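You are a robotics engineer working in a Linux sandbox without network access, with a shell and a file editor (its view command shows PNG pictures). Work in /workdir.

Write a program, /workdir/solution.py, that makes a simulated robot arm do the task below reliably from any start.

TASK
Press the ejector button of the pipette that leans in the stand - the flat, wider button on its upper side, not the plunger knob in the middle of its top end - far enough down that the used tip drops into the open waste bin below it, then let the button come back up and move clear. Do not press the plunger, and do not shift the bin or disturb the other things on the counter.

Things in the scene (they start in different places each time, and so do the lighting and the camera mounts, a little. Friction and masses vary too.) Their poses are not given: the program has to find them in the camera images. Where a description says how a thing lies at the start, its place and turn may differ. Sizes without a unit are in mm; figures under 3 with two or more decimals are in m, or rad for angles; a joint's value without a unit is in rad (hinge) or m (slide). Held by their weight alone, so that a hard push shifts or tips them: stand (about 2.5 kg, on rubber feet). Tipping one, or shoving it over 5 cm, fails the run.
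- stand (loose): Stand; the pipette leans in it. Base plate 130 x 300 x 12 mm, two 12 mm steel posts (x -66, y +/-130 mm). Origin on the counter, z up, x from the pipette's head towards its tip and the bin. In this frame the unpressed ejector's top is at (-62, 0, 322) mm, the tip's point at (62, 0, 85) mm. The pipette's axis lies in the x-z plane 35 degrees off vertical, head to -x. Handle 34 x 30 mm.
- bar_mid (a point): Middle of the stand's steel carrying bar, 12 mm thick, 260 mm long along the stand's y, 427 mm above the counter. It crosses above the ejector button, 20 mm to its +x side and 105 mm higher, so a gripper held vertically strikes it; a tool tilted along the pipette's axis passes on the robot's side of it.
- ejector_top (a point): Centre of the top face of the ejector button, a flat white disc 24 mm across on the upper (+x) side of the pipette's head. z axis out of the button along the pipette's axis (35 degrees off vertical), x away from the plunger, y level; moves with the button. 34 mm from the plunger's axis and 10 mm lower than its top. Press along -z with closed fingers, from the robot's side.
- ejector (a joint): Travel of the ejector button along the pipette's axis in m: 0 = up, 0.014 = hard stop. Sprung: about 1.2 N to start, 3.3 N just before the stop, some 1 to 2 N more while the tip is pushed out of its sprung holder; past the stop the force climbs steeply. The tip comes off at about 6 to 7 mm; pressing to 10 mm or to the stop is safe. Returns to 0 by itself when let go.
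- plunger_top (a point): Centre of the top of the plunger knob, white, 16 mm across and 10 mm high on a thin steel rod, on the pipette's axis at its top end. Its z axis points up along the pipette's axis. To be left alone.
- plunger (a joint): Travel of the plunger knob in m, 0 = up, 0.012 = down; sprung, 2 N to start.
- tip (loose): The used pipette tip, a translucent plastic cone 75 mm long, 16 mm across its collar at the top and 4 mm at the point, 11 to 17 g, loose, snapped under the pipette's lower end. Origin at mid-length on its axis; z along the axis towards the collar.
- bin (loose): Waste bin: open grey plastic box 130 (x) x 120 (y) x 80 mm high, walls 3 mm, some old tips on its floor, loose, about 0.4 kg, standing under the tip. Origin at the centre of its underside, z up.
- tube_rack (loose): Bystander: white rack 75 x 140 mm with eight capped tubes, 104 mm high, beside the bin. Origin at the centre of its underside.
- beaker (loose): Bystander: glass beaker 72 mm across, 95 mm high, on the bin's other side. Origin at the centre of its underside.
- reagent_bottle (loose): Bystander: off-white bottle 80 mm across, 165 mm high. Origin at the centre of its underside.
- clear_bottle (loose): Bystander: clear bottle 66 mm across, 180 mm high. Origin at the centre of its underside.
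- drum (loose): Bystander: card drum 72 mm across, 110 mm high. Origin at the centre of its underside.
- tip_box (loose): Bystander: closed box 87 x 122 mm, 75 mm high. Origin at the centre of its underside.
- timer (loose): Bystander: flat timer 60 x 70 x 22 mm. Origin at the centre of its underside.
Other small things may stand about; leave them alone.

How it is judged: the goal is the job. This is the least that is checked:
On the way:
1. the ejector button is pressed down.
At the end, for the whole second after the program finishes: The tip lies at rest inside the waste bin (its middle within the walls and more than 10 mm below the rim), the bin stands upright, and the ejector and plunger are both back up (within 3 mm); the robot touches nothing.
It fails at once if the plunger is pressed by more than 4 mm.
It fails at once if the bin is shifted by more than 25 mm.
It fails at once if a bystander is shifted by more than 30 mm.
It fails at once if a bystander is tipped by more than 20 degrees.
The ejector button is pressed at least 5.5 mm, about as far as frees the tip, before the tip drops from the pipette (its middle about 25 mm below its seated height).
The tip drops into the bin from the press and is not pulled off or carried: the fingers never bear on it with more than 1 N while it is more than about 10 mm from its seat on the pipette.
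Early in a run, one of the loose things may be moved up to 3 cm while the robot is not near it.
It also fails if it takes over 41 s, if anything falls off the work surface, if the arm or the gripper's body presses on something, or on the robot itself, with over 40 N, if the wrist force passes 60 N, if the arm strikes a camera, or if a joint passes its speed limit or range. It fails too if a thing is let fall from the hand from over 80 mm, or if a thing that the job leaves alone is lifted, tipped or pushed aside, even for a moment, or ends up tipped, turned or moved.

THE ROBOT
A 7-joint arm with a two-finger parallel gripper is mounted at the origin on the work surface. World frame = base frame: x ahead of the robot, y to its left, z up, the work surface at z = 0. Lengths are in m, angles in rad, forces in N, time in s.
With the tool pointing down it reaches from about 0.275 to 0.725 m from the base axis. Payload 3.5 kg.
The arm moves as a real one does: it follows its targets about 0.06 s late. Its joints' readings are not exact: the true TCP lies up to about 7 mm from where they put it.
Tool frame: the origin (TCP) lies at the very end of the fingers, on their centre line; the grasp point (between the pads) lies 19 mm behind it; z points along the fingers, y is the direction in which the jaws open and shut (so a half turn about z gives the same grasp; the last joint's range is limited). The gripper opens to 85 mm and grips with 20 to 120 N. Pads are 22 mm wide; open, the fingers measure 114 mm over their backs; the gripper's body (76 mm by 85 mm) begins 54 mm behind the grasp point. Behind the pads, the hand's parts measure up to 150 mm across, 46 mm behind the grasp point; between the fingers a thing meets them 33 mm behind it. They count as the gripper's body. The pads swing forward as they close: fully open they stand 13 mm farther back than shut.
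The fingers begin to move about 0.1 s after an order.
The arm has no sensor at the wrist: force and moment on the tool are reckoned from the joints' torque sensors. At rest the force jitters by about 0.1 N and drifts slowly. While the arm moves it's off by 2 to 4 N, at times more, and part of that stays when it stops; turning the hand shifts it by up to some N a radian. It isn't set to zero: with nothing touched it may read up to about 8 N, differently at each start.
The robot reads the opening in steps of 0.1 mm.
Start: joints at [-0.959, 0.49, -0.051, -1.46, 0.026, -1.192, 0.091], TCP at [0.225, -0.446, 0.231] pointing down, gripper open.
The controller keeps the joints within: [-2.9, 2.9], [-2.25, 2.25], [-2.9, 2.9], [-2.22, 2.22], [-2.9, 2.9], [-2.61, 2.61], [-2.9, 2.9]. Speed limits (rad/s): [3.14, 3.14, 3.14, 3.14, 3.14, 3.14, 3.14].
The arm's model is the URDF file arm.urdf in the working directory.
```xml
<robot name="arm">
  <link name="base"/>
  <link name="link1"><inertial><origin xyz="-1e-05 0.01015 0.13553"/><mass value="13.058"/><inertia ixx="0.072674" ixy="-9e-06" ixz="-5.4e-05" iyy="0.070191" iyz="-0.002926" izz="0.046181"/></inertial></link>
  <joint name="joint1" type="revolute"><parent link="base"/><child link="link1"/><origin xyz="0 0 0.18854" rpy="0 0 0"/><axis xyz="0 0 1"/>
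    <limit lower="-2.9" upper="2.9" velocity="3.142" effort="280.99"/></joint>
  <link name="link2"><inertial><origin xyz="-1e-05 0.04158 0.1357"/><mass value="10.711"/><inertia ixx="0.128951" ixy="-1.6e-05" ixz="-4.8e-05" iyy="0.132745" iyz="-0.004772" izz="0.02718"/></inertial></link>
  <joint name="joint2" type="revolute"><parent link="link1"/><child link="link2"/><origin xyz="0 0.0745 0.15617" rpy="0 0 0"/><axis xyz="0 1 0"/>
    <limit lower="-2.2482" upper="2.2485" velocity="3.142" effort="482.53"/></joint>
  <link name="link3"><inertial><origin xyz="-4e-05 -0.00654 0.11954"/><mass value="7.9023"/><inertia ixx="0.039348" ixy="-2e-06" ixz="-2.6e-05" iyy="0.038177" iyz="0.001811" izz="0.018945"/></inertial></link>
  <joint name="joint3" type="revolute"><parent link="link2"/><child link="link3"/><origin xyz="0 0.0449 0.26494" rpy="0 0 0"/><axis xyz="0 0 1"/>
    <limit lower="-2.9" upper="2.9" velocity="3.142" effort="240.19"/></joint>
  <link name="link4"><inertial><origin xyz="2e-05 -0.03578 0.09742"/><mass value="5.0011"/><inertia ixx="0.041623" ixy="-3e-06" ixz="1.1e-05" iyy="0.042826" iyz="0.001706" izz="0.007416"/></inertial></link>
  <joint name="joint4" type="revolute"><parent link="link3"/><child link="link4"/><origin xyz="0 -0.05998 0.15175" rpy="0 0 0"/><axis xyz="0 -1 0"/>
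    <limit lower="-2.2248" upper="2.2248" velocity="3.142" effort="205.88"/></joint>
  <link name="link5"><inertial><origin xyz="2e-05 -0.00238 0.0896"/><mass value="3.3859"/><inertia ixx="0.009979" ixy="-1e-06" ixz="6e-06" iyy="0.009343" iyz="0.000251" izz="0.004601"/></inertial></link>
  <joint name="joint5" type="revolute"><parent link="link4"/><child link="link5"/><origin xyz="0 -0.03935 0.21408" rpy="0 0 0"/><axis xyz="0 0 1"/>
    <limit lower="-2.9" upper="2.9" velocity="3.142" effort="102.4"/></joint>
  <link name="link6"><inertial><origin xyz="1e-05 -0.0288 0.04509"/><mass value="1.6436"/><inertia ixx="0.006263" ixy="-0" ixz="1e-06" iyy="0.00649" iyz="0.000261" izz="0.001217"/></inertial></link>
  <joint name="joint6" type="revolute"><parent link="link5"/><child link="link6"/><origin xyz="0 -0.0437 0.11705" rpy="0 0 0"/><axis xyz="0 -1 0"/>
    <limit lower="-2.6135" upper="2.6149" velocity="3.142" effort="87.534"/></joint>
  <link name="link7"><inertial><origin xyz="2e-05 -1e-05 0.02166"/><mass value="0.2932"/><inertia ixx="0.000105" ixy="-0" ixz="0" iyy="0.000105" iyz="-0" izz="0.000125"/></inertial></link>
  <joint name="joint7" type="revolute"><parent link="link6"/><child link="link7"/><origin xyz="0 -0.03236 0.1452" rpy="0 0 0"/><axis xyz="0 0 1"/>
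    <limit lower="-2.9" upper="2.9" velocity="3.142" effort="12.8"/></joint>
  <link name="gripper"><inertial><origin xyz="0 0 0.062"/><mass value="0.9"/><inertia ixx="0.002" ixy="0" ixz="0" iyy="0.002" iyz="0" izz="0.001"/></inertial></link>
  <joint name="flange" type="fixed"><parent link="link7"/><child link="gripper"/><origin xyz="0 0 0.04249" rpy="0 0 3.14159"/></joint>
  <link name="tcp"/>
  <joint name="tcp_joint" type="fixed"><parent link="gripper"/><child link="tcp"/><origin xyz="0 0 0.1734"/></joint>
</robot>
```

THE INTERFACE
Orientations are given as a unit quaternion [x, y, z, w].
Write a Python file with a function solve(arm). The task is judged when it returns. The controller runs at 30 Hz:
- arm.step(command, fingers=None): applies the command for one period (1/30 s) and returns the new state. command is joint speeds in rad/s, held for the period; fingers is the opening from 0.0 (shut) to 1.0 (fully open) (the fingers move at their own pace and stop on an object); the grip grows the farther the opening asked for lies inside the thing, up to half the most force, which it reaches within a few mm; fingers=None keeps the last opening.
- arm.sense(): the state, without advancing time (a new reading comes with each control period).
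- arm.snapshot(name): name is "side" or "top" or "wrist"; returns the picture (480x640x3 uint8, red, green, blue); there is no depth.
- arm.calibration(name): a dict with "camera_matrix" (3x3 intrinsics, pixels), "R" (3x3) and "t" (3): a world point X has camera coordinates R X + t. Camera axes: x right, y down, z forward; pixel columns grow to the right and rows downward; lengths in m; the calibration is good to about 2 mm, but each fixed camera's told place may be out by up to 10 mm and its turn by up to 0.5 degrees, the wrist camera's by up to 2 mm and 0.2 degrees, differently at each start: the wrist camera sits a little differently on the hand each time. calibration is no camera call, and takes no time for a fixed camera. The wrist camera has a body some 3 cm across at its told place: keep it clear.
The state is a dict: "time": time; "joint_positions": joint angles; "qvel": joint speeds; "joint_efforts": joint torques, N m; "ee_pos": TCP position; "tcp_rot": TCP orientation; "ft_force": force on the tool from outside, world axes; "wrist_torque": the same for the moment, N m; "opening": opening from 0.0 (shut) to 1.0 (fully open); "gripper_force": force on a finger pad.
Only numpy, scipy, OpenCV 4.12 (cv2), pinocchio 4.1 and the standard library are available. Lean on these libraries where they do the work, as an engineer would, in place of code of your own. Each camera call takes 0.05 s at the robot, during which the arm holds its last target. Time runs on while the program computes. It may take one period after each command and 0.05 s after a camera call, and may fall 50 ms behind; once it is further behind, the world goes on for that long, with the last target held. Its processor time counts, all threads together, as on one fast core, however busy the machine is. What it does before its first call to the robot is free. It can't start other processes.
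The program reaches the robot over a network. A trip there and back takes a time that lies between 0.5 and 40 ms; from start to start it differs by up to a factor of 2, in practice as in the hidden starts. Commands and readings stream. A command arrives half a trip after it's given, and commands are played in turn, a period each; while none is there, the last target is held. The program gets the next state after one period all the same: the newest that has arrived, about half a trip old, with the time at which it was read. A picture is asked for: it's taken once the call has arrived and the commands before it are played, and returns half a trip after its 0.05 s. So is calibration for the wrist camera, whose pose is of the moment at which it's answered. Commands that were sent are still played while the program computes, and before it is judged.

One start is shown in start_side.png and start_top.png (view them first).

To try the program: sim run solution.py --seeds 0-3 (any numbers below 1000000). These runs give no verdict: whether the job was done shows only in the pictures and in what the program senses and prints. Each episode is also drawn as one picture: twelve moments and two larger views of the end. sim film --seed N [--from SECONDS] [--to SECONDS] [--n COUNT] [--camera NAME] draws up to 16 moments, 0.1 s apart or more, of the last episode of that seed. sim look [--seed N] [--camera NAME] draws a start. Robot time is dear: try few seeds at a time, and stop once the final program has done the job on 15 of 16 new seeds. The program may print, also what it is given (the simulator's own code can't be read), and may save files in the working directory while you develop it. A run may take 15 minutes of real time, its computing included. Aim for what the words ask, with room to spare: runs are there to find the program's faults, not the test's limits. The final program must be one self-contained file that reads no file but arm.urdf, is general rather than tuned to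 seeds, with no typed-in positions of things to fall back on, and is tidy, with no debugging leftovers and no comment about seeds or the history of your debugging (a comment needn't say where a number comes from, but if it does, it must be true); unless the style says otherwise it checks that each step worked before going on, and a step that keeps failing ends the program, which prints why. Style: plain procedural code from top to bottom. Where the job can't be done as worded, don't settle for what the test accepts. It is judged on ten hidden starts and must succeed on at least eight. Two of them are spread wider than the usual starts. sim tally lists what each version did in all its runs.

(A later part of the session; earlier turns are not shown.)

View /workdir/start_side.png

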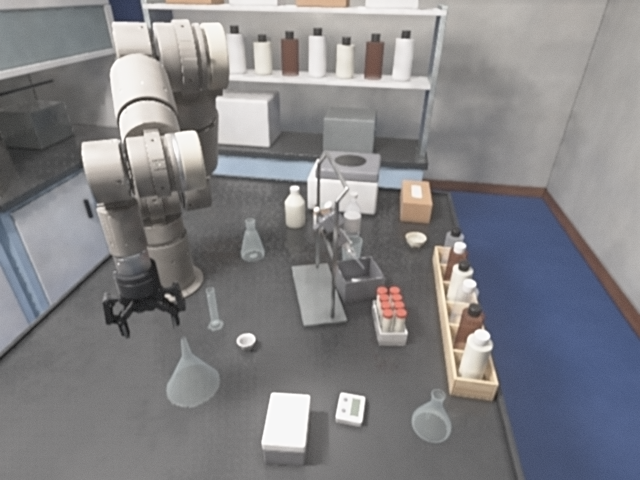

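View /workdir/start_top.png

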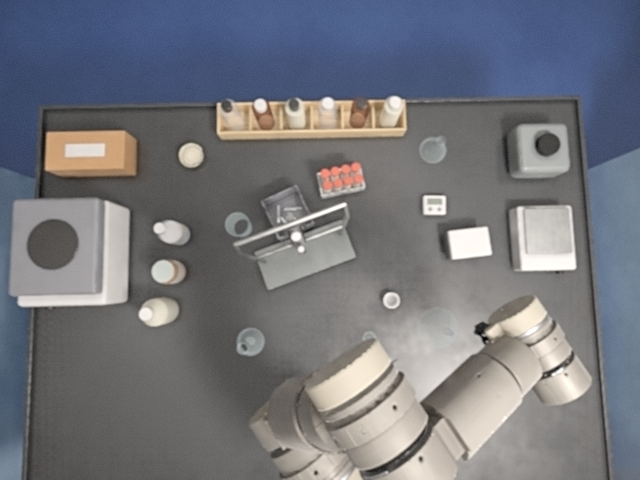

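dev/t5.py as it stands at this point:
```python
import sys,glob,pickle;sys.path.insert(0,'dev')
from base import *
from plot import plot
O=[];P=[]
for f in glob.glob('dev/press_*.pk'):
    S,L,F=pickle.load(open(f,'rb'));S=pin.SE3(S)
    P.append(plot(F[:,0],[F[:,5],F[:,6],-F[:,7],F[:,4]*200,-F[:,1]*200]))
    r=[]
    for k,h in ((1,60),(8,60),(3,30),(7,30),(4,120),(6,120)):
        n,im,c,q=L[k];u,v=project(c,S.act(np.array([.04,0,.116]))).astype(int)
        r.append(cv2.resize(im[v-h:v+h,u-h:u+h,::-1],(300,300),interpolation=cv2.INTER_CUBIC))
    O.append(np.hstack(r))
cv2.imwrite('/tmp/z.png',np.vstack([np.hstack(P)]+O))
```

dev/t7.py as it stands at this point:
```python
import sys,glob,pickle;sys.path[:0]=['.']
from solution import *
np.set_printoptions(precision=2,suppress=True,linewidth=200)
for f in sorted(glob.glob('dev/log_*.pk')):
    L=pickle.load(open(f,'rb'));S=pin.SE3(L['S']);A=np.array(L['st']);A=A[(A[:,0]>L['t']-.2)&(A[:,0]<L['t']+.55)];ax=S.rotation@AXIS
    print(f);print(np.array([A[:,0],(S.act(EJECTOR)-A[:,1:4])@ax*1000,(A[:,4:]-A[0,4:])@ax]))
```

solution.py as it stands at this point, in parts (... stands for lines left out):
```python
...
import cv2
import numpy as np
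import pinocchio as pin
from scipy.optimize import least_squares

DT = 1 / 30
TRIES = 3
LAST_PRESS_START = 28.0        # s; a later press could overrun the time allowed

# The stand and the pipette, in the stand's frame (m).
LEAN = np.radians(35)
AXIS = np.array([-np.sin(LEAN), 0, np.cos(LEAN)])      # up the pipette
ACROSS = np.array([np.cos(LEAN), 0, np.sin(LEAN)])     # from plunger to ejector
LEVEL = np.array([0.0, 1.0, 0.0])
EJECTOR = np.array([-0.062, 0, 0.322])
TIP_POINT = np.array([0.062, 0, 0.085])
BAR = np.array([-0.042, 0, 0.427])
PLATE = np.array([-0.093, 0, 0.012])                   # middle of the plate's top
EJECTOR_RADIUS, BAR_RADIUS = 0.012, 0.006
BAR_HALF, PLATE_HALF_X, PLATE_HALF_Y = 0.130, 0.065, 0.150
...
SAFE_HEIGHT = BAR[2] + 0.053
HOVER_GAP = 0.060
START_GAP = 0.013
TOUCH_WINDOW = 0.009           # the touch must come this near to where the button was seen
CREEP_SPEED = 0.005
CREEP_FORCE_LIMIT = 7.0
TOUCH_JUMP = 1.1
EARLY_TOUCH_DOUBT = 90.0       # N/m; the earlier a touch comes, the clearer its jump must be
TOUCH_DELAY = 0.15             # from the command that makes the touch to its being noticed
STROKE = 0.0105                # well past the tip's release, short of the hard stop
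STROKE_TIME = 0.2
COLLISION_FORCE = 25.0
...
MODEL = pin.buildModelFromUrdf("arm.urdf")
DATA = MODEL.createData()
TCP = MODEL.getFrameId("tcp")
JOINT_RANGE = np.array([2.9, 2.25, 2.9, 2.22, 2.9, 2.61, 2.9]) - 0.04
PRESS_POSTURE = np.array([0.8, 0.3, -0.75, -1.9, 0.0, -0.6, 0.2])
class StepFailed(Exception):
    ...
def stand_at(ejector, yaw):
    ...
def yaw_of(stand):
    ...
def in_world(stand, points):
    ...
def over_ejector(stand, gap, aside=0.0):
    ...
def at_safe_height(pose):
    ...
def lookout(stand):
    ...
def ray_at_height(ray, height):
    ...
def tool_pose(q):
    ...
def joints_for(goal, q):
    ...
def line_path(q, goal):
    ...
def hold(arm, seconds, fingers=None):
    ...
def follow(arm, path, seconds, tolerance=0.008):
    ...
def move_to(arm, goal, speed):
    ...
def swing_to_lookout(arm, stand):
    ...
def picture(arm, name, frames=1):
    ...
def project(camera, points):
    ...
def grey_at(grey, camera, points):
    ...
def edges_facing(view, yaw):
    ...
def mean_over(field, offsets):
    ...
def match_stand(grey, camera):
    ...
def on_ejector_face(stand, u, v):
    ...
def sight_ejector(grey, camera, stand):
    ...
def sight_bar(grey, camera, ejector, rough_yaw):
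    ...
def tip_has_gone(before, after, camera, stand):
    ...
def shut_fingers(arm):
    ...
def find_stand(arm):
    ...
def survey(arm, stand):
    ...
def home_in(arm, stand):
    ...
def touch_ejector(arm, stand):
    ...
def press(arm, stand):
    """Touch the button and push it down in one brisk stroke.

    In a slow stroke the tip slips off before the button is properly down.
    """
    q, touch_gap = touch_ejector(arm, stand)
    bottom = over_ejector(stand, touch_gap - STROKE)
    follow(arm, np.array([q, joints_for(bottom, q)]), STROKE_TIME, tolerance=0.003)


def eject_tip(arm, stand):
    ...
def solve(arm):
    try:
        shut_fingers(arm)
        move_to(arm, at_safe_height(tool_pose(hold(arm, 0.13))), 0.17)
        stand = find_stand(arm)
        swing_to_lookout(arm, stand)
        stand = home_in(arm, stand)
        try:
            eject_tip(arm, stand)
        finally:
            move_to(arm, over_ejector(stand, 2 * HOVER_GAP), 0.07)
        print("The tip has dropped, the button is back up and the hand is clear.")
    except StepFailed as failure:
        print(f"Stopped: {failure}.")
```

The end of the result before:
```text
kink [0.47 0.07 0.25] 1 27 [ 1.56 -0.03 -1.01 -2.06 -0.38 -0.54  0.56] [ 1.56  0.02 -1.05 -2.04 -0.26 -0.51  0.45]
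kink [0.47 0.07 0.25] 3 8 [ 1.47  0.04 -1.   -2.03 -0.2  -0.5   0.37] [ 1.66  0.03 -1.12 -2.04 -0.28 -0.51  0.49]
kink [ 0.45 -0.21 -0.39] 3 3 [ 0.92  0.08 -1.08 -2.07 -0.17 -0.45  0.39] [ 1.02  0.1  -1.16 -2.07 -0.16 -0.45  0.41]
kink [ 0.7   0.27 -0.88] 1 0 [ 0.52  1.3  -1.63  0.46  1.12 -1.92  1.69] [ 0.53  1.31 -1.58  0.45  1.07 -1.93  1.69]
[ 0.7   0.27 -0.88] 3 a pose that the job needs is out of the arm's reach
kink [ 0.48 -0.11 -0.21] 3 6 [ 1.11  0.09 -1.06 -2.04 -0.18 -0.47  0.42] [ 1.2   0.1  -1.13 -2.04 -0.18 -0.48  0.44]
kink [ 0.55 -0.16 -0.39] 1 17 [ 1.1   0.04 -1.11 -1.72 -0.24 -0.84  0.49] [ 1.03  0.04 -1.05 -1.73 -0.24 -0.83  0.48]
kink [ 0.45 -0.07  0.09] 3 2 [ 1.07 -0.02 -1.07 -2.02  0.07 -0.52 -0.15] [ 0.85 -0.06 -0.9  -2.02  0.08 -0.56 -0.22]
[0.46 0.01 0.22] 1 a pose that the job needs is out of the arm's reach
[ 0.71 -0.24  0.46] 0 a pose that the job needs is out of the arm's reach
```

```bash
cd /workdir; for P in "0.6,0.15,-0.45,-1.9,0,-0.6,0.2" "0.8,0.45,-0.9,-1.8,0.4,-0.6,0" "0.9,0.6,-1.1,-1.7,0.7,-0.7,-0.3"; do (sed "s/^M.follow=f/M.follow=f;M.PRESS_POSTURE=np.array([$P])/" dev/t9.py > "/tmp/t_$P.py"; python3 "/tmp/t_$P.py" | cut -c1-70 > "/tmp/o_$P") & done; wait; tail -n 30 /tmp/o_*
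```

```text
==> /tmp/o_0.6,0.15,-0.45,-1.9,0,-0.6,0.2 <==
[0.44 0.08 0.17] 0 a pose that the job needs is out of the arm's reach
[ 0.48  0.03 -0.06] 2 a pose that the job needs is out of the arm's re
kink [ 0.7   0.27 -0.88] 1 0 [ 0.52  1.3  -1.63  0.46  1.12 -1.92  1.6
[ 0.7   0.27 -0.88] 3 a pose that the job needs is out of the arm's re
[0.48 0.17 0.25] 1 a pose that the job needs is out of the arm's reach
kink [ 0.62  0.23 -0.88] 3 36 [ 0.89  1.2  -0.52  0.01 -0.14 -1.99  1.
kink [ 0.7   0.18 -0.93] 1 39 [ 0.7   1.22 -0.44 -0.06 -0.2  -1.84  1.
[0.48 0.09 0.07] 1 a pose that the job needs is out of the arm's reach
[0.45 0.07 0.02] 0 a pose that the job needs is out of the arm's reach
kink [ 0.52 -0.13 -0.43] 3 34 [ 1.45  0.04 -1.09 -1.87 -0.51 -0.87  1.
kink [ 0.61 -0.26  0.52] 1 4 [-0.98  0.78  0.64 -0.15  0.1  -2.   -1.0
kink [ 0.68 -0.16  0.57] 1 1 [-0.82  0.76  0.73 -0.19 -0.   -1.94 -0.9
[0.45 0.15 0.17] 0 a pose that the job needs is out of the arm's reach
[ 0.47  0.01 -0.03] 0 a pose that the job needs is out of the arm's re
[0.44 0.16 0.46] 0 a pose that the job needs is out of the arm's reach
[0.46 0.15 0.25] 0 a pose that the job needs is out of the arm's reach
[ 0.45 -0.04 -0.19] 0 a pose that the job needs is out of the arm's re
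[ 0.48 -0.15 -0.45] 1 a pose that the job needs is out of the arm's re
kink [ 0.52 -0.26 -0.78] 1 13 [ 1.2   0.07 -1.19 -1.73 -0.43 -0.98  0.
[ 0.46 -0.11 -0.26] 0 a pose that the job needs is out of the arm's re
kink [ 0.59  0.13 -0.15] 1 0 [ 1.79  0.09 -1.16 -1.62 -0.39 -1.08  0.9
[0.46 0.01 0.22] 2 a pose that the job needs is out of the arm's reach
[ 0.45  0.04 -0.17] 0 a pose that the job needs is out of the arm's re

==> /tmp/o_0.8,0.45,-0.9,-1.8,0.4,-0.6,0 <==
kink [ 0.7   0.27 -0.88] 1 39 [ 0.54  1.31 -1.54  0.44  1.03 -1.95  1.
kink [ 0.7   0.27 -0.88] 1 0 [ 0.52  1.3  -1.63  0.46  1.12 -1.92  1.6
[ 0.7   0.27 -0.88] 3 a pose that the job needs is out of the arm's re
kink [0.47 0.01 0.28] 3 10 [ 1.31 -0.06 -1.09 -1.97 -0.02 -0.59 -0.06]
kink [0.47 0.01 0.25] 1 34 [ 1.21  0.03 -1.1  -1.96  0.19 -0.57 -0.26]
kink [0.47 0.01 0.25] 3 5 [ 1.31 -0.02 -1.12 -2.    0.04 -0.54 -0.09] 
kink [ 0.45 -0.07  0.09] 3 1 [ 1.27 -0.   -1.21 -2.04  0.03 -0.49 -0.0
kink [0.49 0.09 0.4 ] 1 4 [ 0.81  0.01 -0.97 -1.48  0.35 -1.14 -0.62] 
[ 0.71 -0.24  0.46] 0 a pose that the job needs is out of the arm's re

==> /tmp/o_0.9,0.6,-1.1,-1.7,0.7,-0.7,-0.3 <==
kink [ 0.7   0.27 -0.88] 1 39 [ 0.54  1.31 -1.54  0.44  1.03 -1.94  1.
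kink [ 0.7   0.27 -0.88] 1 0 [ 0.52  1.3  -1.63  0.46  1.12 -1.92  1.6
[ 0.7   0.27 -0.88] 3 a pose that the job needs is out of the arm's re
kink [ 0.45 -0.21 -0.15] 1 14 [ 0.35  0.04 -1.05 -1.55  0.38 -1.06 -0.
kink [ 0.54 -0.14  0.06] 3 28 [ 0.81  0.02 -0.99 -1.76  0.21 -0.79 -0.
kink [ 0.52 -0.07  0.17] 3 30 [ 0.75  0.01 -0.99 -1.72  0.32 -0.87 -0.
kink [0.47 0.18 0.54] 1 0 [ 1.25  0.05 -1.17 -1.46  0.33 -1.12 -0.51] 
kink [0.5  0.01 0.22] 1 3 [ 0.79  0.02 -1.07 -1.48  0.33 -1.12 -0.56] 
kink [0.49 0.09 0.4 ] 1 4 [ 0.86  0.06 -1.06 -1.46  0.41 -1.15 -0.66] 
[ 0.71 -0.24  0.46] 0 a pose that the job needs is out of the arm's re
```

```bash
cd /workdir; python3 - <<'E'
s=open('solution.py').read()
s=s.replace("            move_to(arm, over_ejector(stand, 2 * HOVER_GAP), 0.07)\n","            move_to(arm, over_ejector(stand, HOVER_GAP), 0.05)\n            move_to(arm, lookout(stand), 0.11)\n")
s=s.replace("LAST_PRESS_START = 28.0","LAST_PRESS_START = 26.0")
s=s.replace("    bottom = over_ejector","    print(f\"Felt the button {touch_gap * 1000:+.1f} mm from where it was seen.\")\n    bottom = over_ejector")
open('solution.py','w').write(s)
E
sim run solution.py --seeds 100-107 | tee /tmp/r1
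cat > dev/ends.py <<'E'
import re,sys,cv2,numpy as np
O=[]
for f in re.findall(r'/workdir\S+png',open(sys.argv[1]).read()):
    a=cv2.imread(f)[675:];O.append(cv2.putText(np.vstack([cv2.resize(a[130:310,130:330],(450,405),interpolation=2),cv2.resize(a[110:280,790:1030],(450,319),interpolation=2)]),f[-7:-4],(5,25),0,.8,(0,0,255),2))
cv2.imwrite('/tmp/z.png',np.vstack([np.hstack(O[:4]),np.hstack(O[4:])]))
E
python3 dev/ends.py /tmp/r1
```

View /tmp/z.png

```text
seed 100: ran (22.49 s, 0.26 s of it while the program computed)
  peaks (forces smoothed over 0.04 s; joint_speed as a share of its limit): {'wrist_N': 3.53, 'joint_speed': 0.4}
  printed:
    Felt the button -0.4 mm from where it was seen.
    The tip has dropped, the button is back up and the hand is clear.
seed 101: ran (20.1 s, 0.25 s of it while the program computed)
  peaks (forces smoothed over 0.04 s; joint_speed as a share of its limit): {'wrist_N': 4.71, 'joint_speed': 0.32}
  printed:
    Felt the button -2.6 mm from where it was seen.
    The tip has dropped, the button is back up and the hand is clear.
seed 102: ran (21.35 s, 0.25 s of it while the program computed)
  peaks (forces smoothed over 0.04 s; joint_speed as a share of its limit): {'wrist_N': 4.35, 'joint_speed': 0.41}
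  printed:
    Felt the button +1.4 mm from where it was seen.
    The tip has dropped, the button is back up and the hand is clear.
seed 103: ran (19.83 s, 0.26 s of it while the program computed)
  peaks (forces smoothed over 0.04 s; joint_speed as a share of its limit): {'wrist_N': 4.24, 'joint_speed': 0.38}
  printed:
    Felt the button -1.9 mm from where it was seen.
    The tip has dropped, the button is back up and the hand is clear.
seed 104: ran (21.19 s, 0.26 s of it while the program computed)
  peaks (forces smoothed over 0.04 s; joint_speed as a share of its limit): {'wrist_N': 5.01, 'joint_speed': 0.39}
  printed:
    Felt the button -0.4 mm from where it was seen.
    The tip has dropped, the button is back up and the hand is clear.
seed 105: ran (22.0 s, 0.25 s of it while the program computed)
  peaks (forces smoothed over 0.04 s; joint_speed as a share of its limit): {'wrist_N': 3.59, 'joint_speed': 0.41}
  printed:
    Felt the button -0.1 mm from where it was seen.
    The tip has dropped, the button is back up and the hand is clear.
seed 106: ran (20.3 s, 0.29 s of it while the program computed)
  peaks (forces smoothed over 0.04 s; joint_speed as a share of its limit): {'wrist_N': 3.91, 'joint_speed': 0.27}
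  printed:
    Felt the button -3.3 mm from where it was seen.
    The tip has dropped, the button is back up and the hand is clear.
seed 107: ran (19.98 s, 0.28 s of it while the program computed)
  peaks (forces smoothed over 0.04 s; joint_speed as a share of its limit): {'wrist_N': 4.57, 'joint_speed': 0.33}
  printed:
    Felt the button -1.8 mm from where it was seen.
    The tip has dropped, the button is back up and the hand is clear.
seed 100 drawn, picture: /workdir/pics/film_21_100.png
seed 101 drawn, picture: /workdir/pics/film_21_101.png
seed 102 drawn, picture: /workdir/pics/film_21_102.png
seed 103 drawn, picture: /workdir/pics/film_21_103.png
seed 104 drawn, picture: /workdir/pics/film_21_104.png
seed 105 drawn, picture: /workdir/pics/film_21_105.png
seed 106 drawn, picture: /workdir/pics/film_21_106.png
seed 107 drawn, picture: /workdir/pics/film_21_107.png
8 run
```

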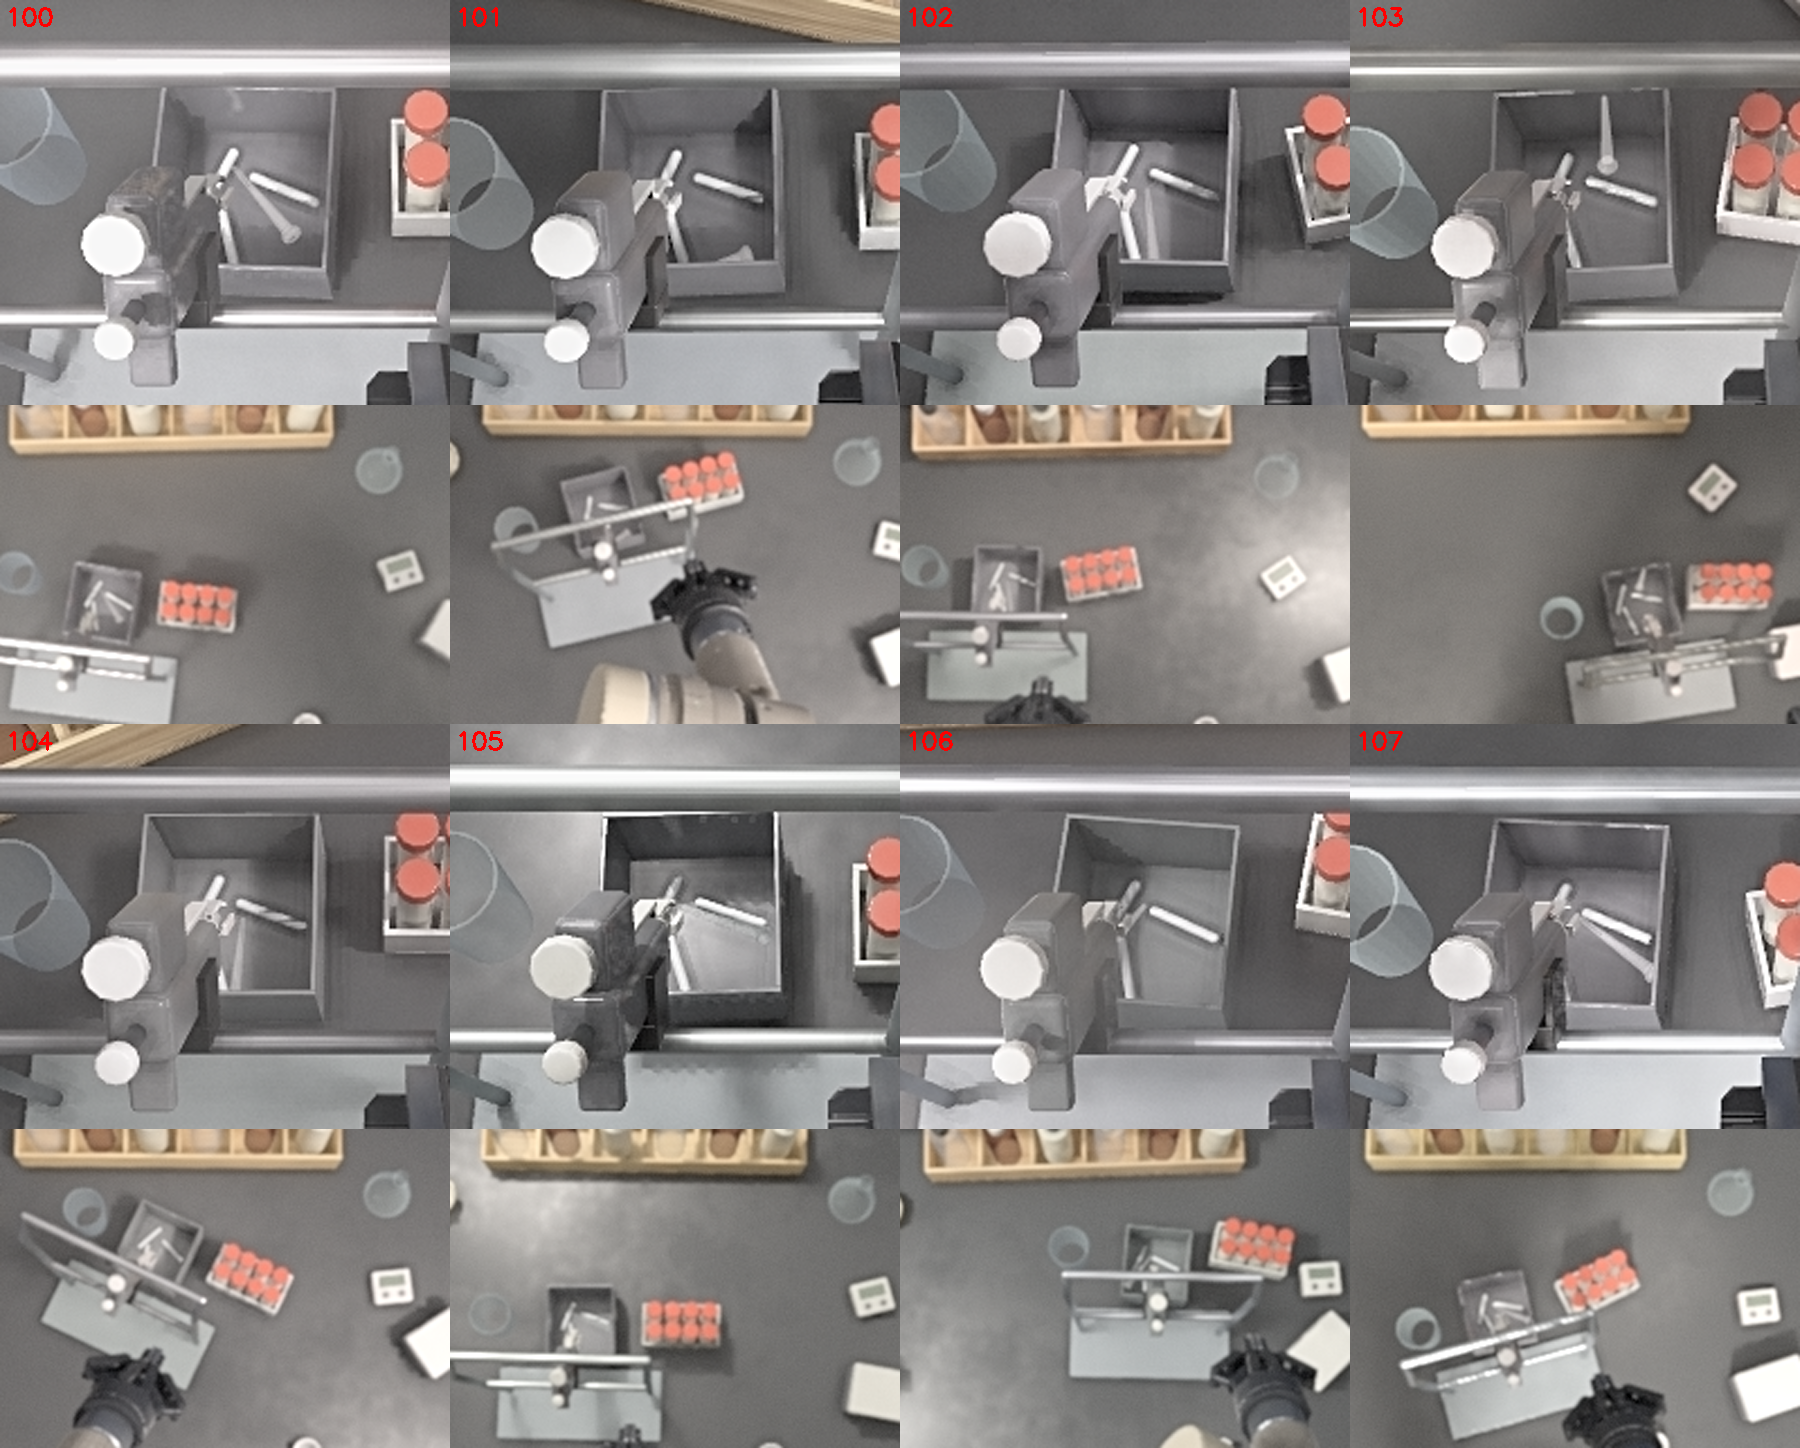

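```bash
cd /workdir; sim film --seed 106 --from 12.3 --to 15.3 --n 16 --camera wrist | tee /tmp/o; python3 -c "
import cv2,numpy as np,re
a=cv2.imread(re.findall('/workdir.*png',open('/tmp/o').read())[0])
b=np.vstack([np.hstack([cv2.resize(a[(k//4)*225+65:(k//4)*225+155,(k%4)*300+115:(k%4)*300+195],(224,252),interpolation=2) for k in range(r,r+8)]) for r in (0,8)])
e=cv2.imread('pics/film_21_106.png')[675:]
c=np.hstack([cv2.resize(e[160:280,170:330],(896,672),interpolation=2),cv2.resize(e[145:220,880:980],(896,672),interpolation=2)])
cv2.imwrite('/tmp/y.png',np.vstack([b,c]))"
sim run solution.py --seeds 108-115 | tee /tmp/r2; python3 dev/ends.py /tmp/r2
```

View /tmp/y.png

View /tmp/z.png

```text
picture: /workdir/pics/part_1_106.png
seed 108: ran (22.06 s, 0.26 s of it while the program computed)
  peaks (forces smoothed over 0.04 s; joint_speed as a share of its limit): {'wrist_N': 3.77, 'joint_speed': 0.4}
  printed:
    Felt the button -0.6 mm from where it was seen.
    The tip has dropped, the button is back up and the hand is clear.
seed 109: ran (22.62 s, 0.26 s of it while the program computed)
  peaks (forces smoothed over 0.04 s; joint_speed as a share of its limit): {'wrist_N': 4.34, 'joint_speed': 0.41}
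  printed:
    Felt the button -0.3 mm from where it was seen.
    The tip has dropped, the button is back up and the hand is clear.
seed 110: ran (20.31 s, 0.26 s of it while the program computed)
  peaks (forces smoothed over 0.04 s; joint_speed as a share of its limit): {'wrist_N': 3.92, 'joint_speed': 0.42}
  printed:
    Felt the button -2.6 mm from where it was seen.
    The tip has dropped, the button is back up and the hand is clear.
seed 111: ran (20.08 s, 0.27 s of it while the program computed)
  peaks (forces smoothed over 0.04 s; joint_speed as a share of its limit): {'wrist_N': 4.14, 'joint_speed': 0.27}
  printed:
    Felt the button -2.1 mm from where it was seen.
    The tip has dropped, the button is back up and the hand is clear.
seed 112: ran (21.53 s, 0.27 s of it while the program computed)
  peaks (forces smoothed over 0.04 s; joint_speed as a share of its limit): {'wrist_N': 3.91, 'joint_speed': 0.4}
  printed:
    Felt the button -0.4 mm from where it was seen.
    The tip has dropped, the button is back up and the hand is clear.
seed 113: ran (20.65 s, 0.25 s of it while the program computed)
  peaks (forces smoothed over 0.04 s; joint_speed as a share of its limit): {'wrist_N': 3.99, 'joint_speed': 0.41}
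  printed:
    Felt the button -0.3 mm from where it was seen.
    The tip has dropped, the button is back up and the hand is clear.
seed 114: ran (19.92 s, 0.25 s of it while the program computed)
  peaks (forces smoothed over 0.04 s; joint_speed as a share of its limit): {'wrist_N': 4.64, 'joint_speed': 0.29}
  printed:
    Felt the button -1.3 mm from where it was seen.
    The tip has dropped, the button is back up and the hand is clear.
seed 115: ran (19.68 s, 0.26 s of it while the program computed)
  peaks (forces smoothed over 0.04 s; joint_speed as a share of its limit): {'wrist_N': 3.94, 'joint_speed': 0.33}
  printed:
    Felt the button -0.8 mm from where it was seen.
    The tip has dropped, the button is back up and the hand is clear.
seed 108 drawn, picture: /workdir/pics/film_29_108.png
seed 109 drawn, picture: /workdir/pics/film_29_109.png
seed 110 drawn, picture: /workdir/pics/film_29_110.png
seed 111 drawn, picture: /workdir/pics/film_29_111.png
seed 112 drawn, picture: /workdir/pics/film_29_112.png
seed 113 drawn, picture: /workdir/pics/film_29_113.png
seed 114 drawn, picture: /workdir/pics/film_29_114.png
seed 115 drawn, picture: /workdir/pics/film_29_115.png
8 run
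```

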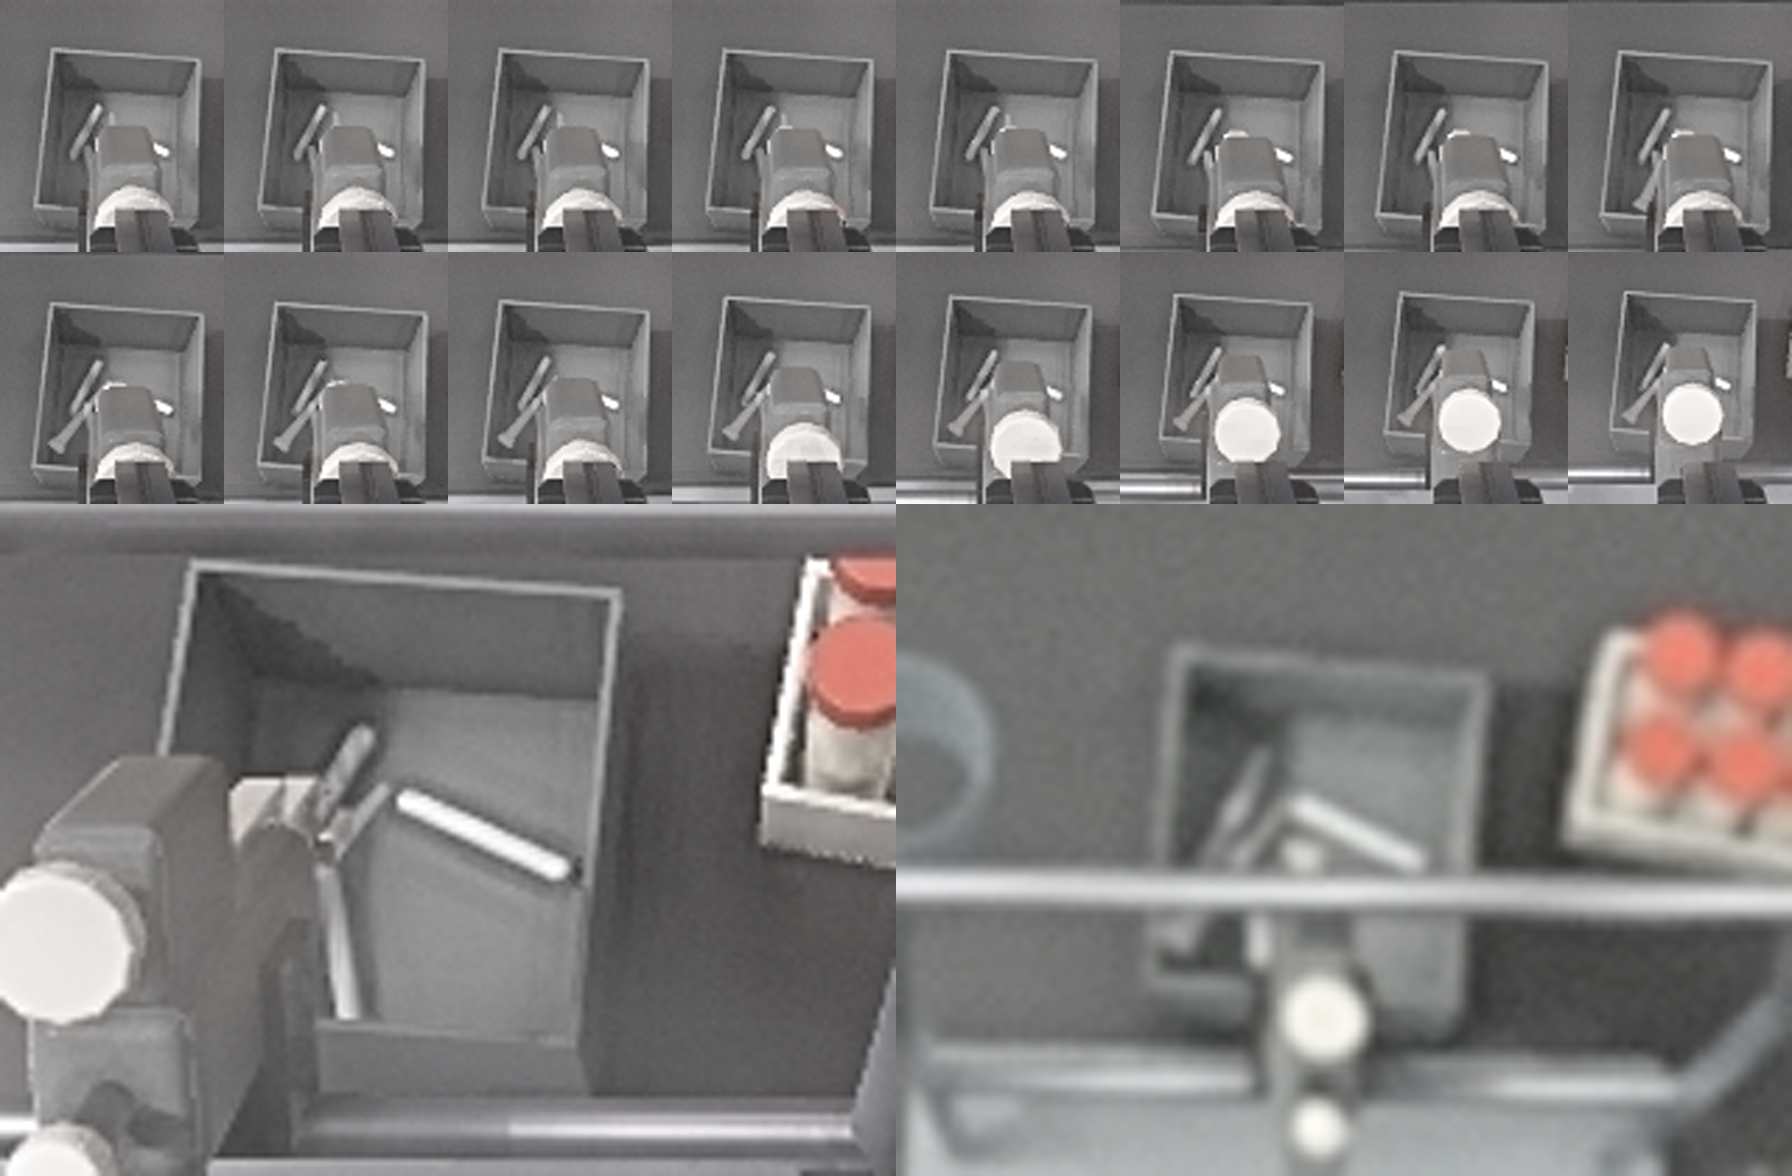

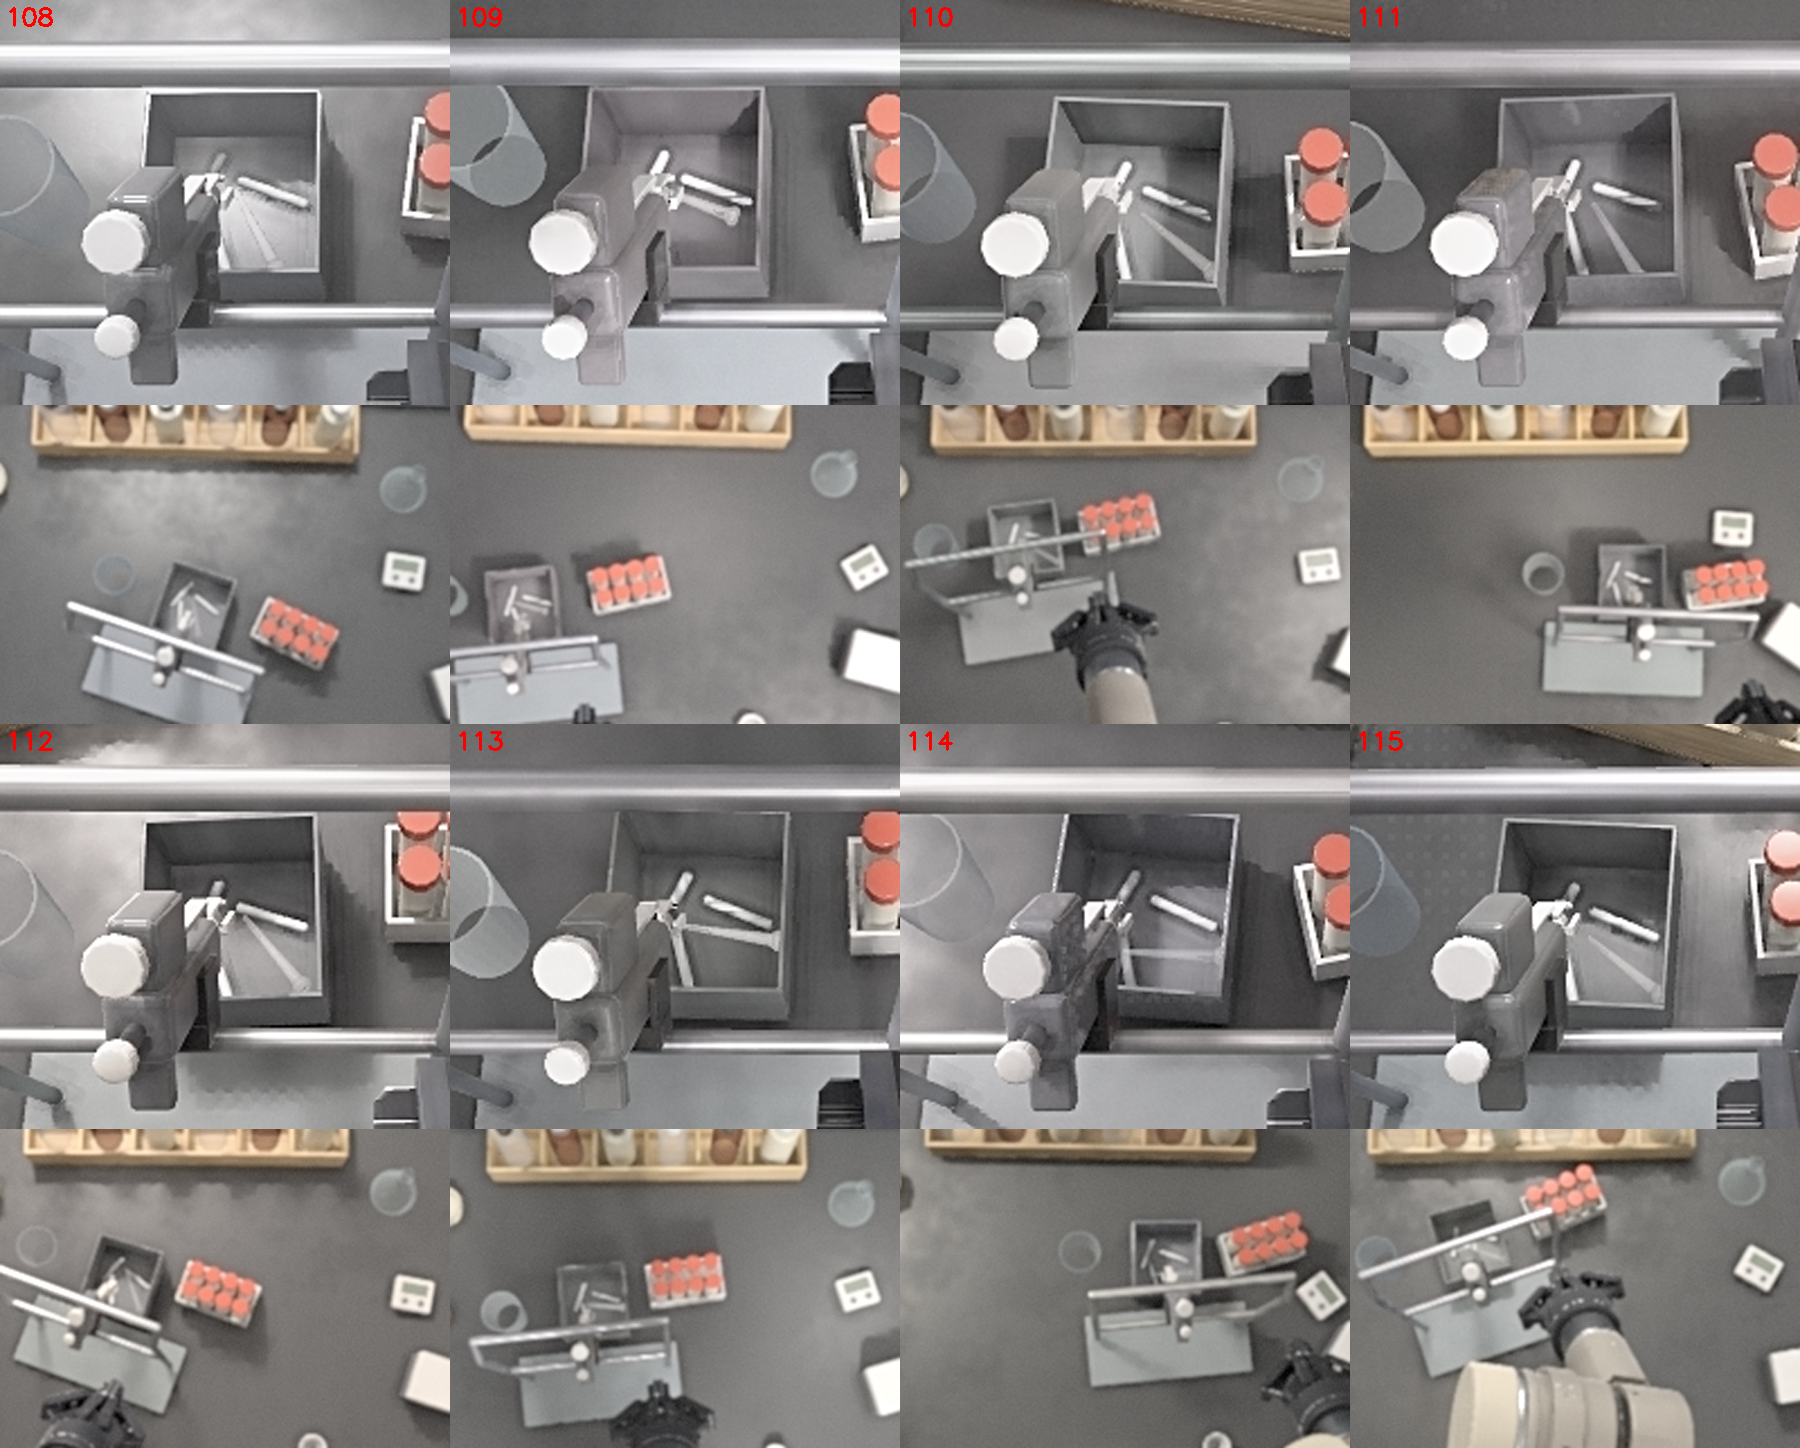

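```bash
cd /workdir; python3 - <<'E'
import glob,pickle
from solution import *
R=[]
for f in glob.glob('dev/log_*.pk')+glob.glob('dev/old/*.pk'):
    L=pickle.load(open(f,'rb'));S=pin.SE3(L['S']);g,c=L['wrist'][0];g=g[0].astype('f4');E0=ray_at_height(sight_ejector(g,c,S),.322)
    for k in range(8):
        P=stand_at(E0+.045*np.array([np.cos(k*.785),np.sin(k*.785),0]),yaw_of(S)+.17*(-1)**k)
        E=ray_at_height(sight_ejector(g,c,P),.322);R.append([np.linalg.norm(E-E0)*1000,abs(np.degrees(sight_bar(g,c,E,yaw_of(P))-yaw_of(S)))])
print(len(R),np.max(R,0))
E
sim tally | tail -25; sed -n '/^def touch_ejector/,$p' solution.py
```

```text
64 [4.330843   0.40694918]
version 1, dev/probe.py: 1 runs, on seeds 0; peak wrist force 0 N, highest fall 0 mm, largest shift of a thing to be left alone 0 mm
version 2, dev/p2.py: 2 runs, on seeds 6-7; peak wrist force 1 N, highest fall 0 mm, largest shift of a thing to be left alone 0 mm
version 3, dev/p3.py: 2 runs, on seeds 5-6; peak wrist force 4 N, highest fall 60 mm, largest shift of a thing to be left alone 0 mm
version 4, dev/dbg.py: 4 runs, on seeds 10-13; peak wrist force 3 N, highest fall 54 mm, largest shift of a thing to be left alone 0 mm
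version 5, dev/dbg.py: 4 runs, on seeds 14-17; peak wrist force 5 N, highest fall 60 mm, largest shift of a thing to be left alone 0 mm
version 6, solution.py as it stands: 16 runs, on seeds 100-115; peak wrist force 5 N, highest fall 58 mm, largest shift of a thing to be left alone 0 mm
def touch_ejector(arm, stand):
    """Creep down the axis to the button; returns the last joint target and the touch's gap.

    The force reading wanders while the arm moves, so the touch is told by a sudden jump.
    """
    move_to(arm, over_ejector(stand, START_GAP), 0.05)
    q = hold(arm, 0.13)
    axis = stand.rotation @ AXIS
    forces = []
    for gap in np.arange(START_GAP, -TOUCH_WINDOW, -CREEP_SPEED * DT):
        previous, q = q, joints_for(over_ejector(stand, gap), q)
        forces.append(arm.step((q - previous) / DT)["ft_force"] @ axis)
        if gap < TOUCH_WINDOW:
            jump = np.mean(forces[-2:]) - np.mean(forces[-6:-3])
            if jump > TOUCH_JUMP + EARLY_TOUCH_DOUBT * max(gap, 0):
                return q, gap + CREEP_SPEED * TOUCH_DELAY
        if forces[-1] - np.mean(forces[:30]) > CREEP_FORCE_LIMIT:
            raise StepFailed("the fingers met something other than the button")
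    raise StepFailed("the fingers did not feel the button where it was seen")


def press(arm, stand):
    """Touch the button and push it down in one brisk stroke.

    In a slow stroke the tip slips off before the button is properly down.
    """
    q, touch_gap = touch_ejector(arm, stand)
    print(f"Felt the button {touch_gap * 1000:+.1f} mm from where it was seen.")
    bottom = over_ejector(stand, touch_gap - STROKE)
    follow(arm, np.array([q, joints_for(bottom, q)]), STROKE_TIME, tolerance=0.003)


def eject_tip(arm, stand):
    """Press and let go until the tip is gone and the button is back up."""
    with_tip, side_camera = picture(arm, "side", frames=3)
    ejector = in_world(stand, EJECTOR)
    for _ in range(TRIES):
        if arm.sense()["time"] > LAST_PRESS_START:
            raise StepFailed("the tip has not been seen to drop, and no time is left to press")
        press(arm, stand)
        move_to(arm, over_ejector(stand, HOVER_GAP), 0.04)
        seen = ray_at_height(sight_ejector(*picture(arm, "wrist"), stand), ejector[2])
        if tip_has_gone(with_tip, picture(arm, "side", frames=3)[0], side_camera, stand):
            # From here a button that is 3 mm down appears about 1 mm aside.
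            if np.linalg.norm(seen - ejector) > 0.001:
                raise StepFailed("the tip dropped, but the button is not back where it was")
            return
        print("The tip still seems to be on the pipette.")
    raise StepFailed("the tip does not come off")


def solve(arm):
    try:
        shut_fingers(arm)
        move_to(arm, at_safe_height(tool_pose(hold(arm, 0.13))), 0.17)
        stand = find_stand(arm)
        swing_to_lookout(arm, stand)
        stand = home_in(arm, stand)
        try:
            eject_tip(arm, stand)
        finally:
            move_to(arm, over_ejector(stand, HOVER_GAP), 0.05)
            move_to(arm, lookout(stand), 0.11)
        print("The tip has dropped, the button is back up and the hand is clear.")
    except StepFailed as failure:
        print(f"Stopped: {failure}.")
```

```bash
cd /workdir; python3 - <<'E'
import glob,pickle
from solution import *
for d in (.03,.038,.045):
  R=[]
  for f in glob.glob('dev/log_*.pk')+glob.glob('dev/old/*.pk'):
    L=pickle.load(open(f,'rb'));S=pin.SE3(L['S']);g,c=L['wrist'][0];g=g[0].astype('f4');E0=ray_at_height(sight_ejector(g,c,S),.322)
    for k in range(8):
        P=stand_at(E0+d*np.array([np.cos(k*.785),np.sin(k*.785),0]),yaw_of(S)+.17*(-1)**k)
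        R.append(np.linalg.norm(ray_at_height(sight_ejector(g,c,P),.322)-E0)*1000)
  print(d,np.sort(R)[-5:].round(2))
E
```

```text
0.03 [0.61 0.61 0.64 0.64 0.65]
0.038 [0.62 0.64 0.65 1.08 1.08]
0.045 [0.62 0.63 0.64 1.32 4.33]
```

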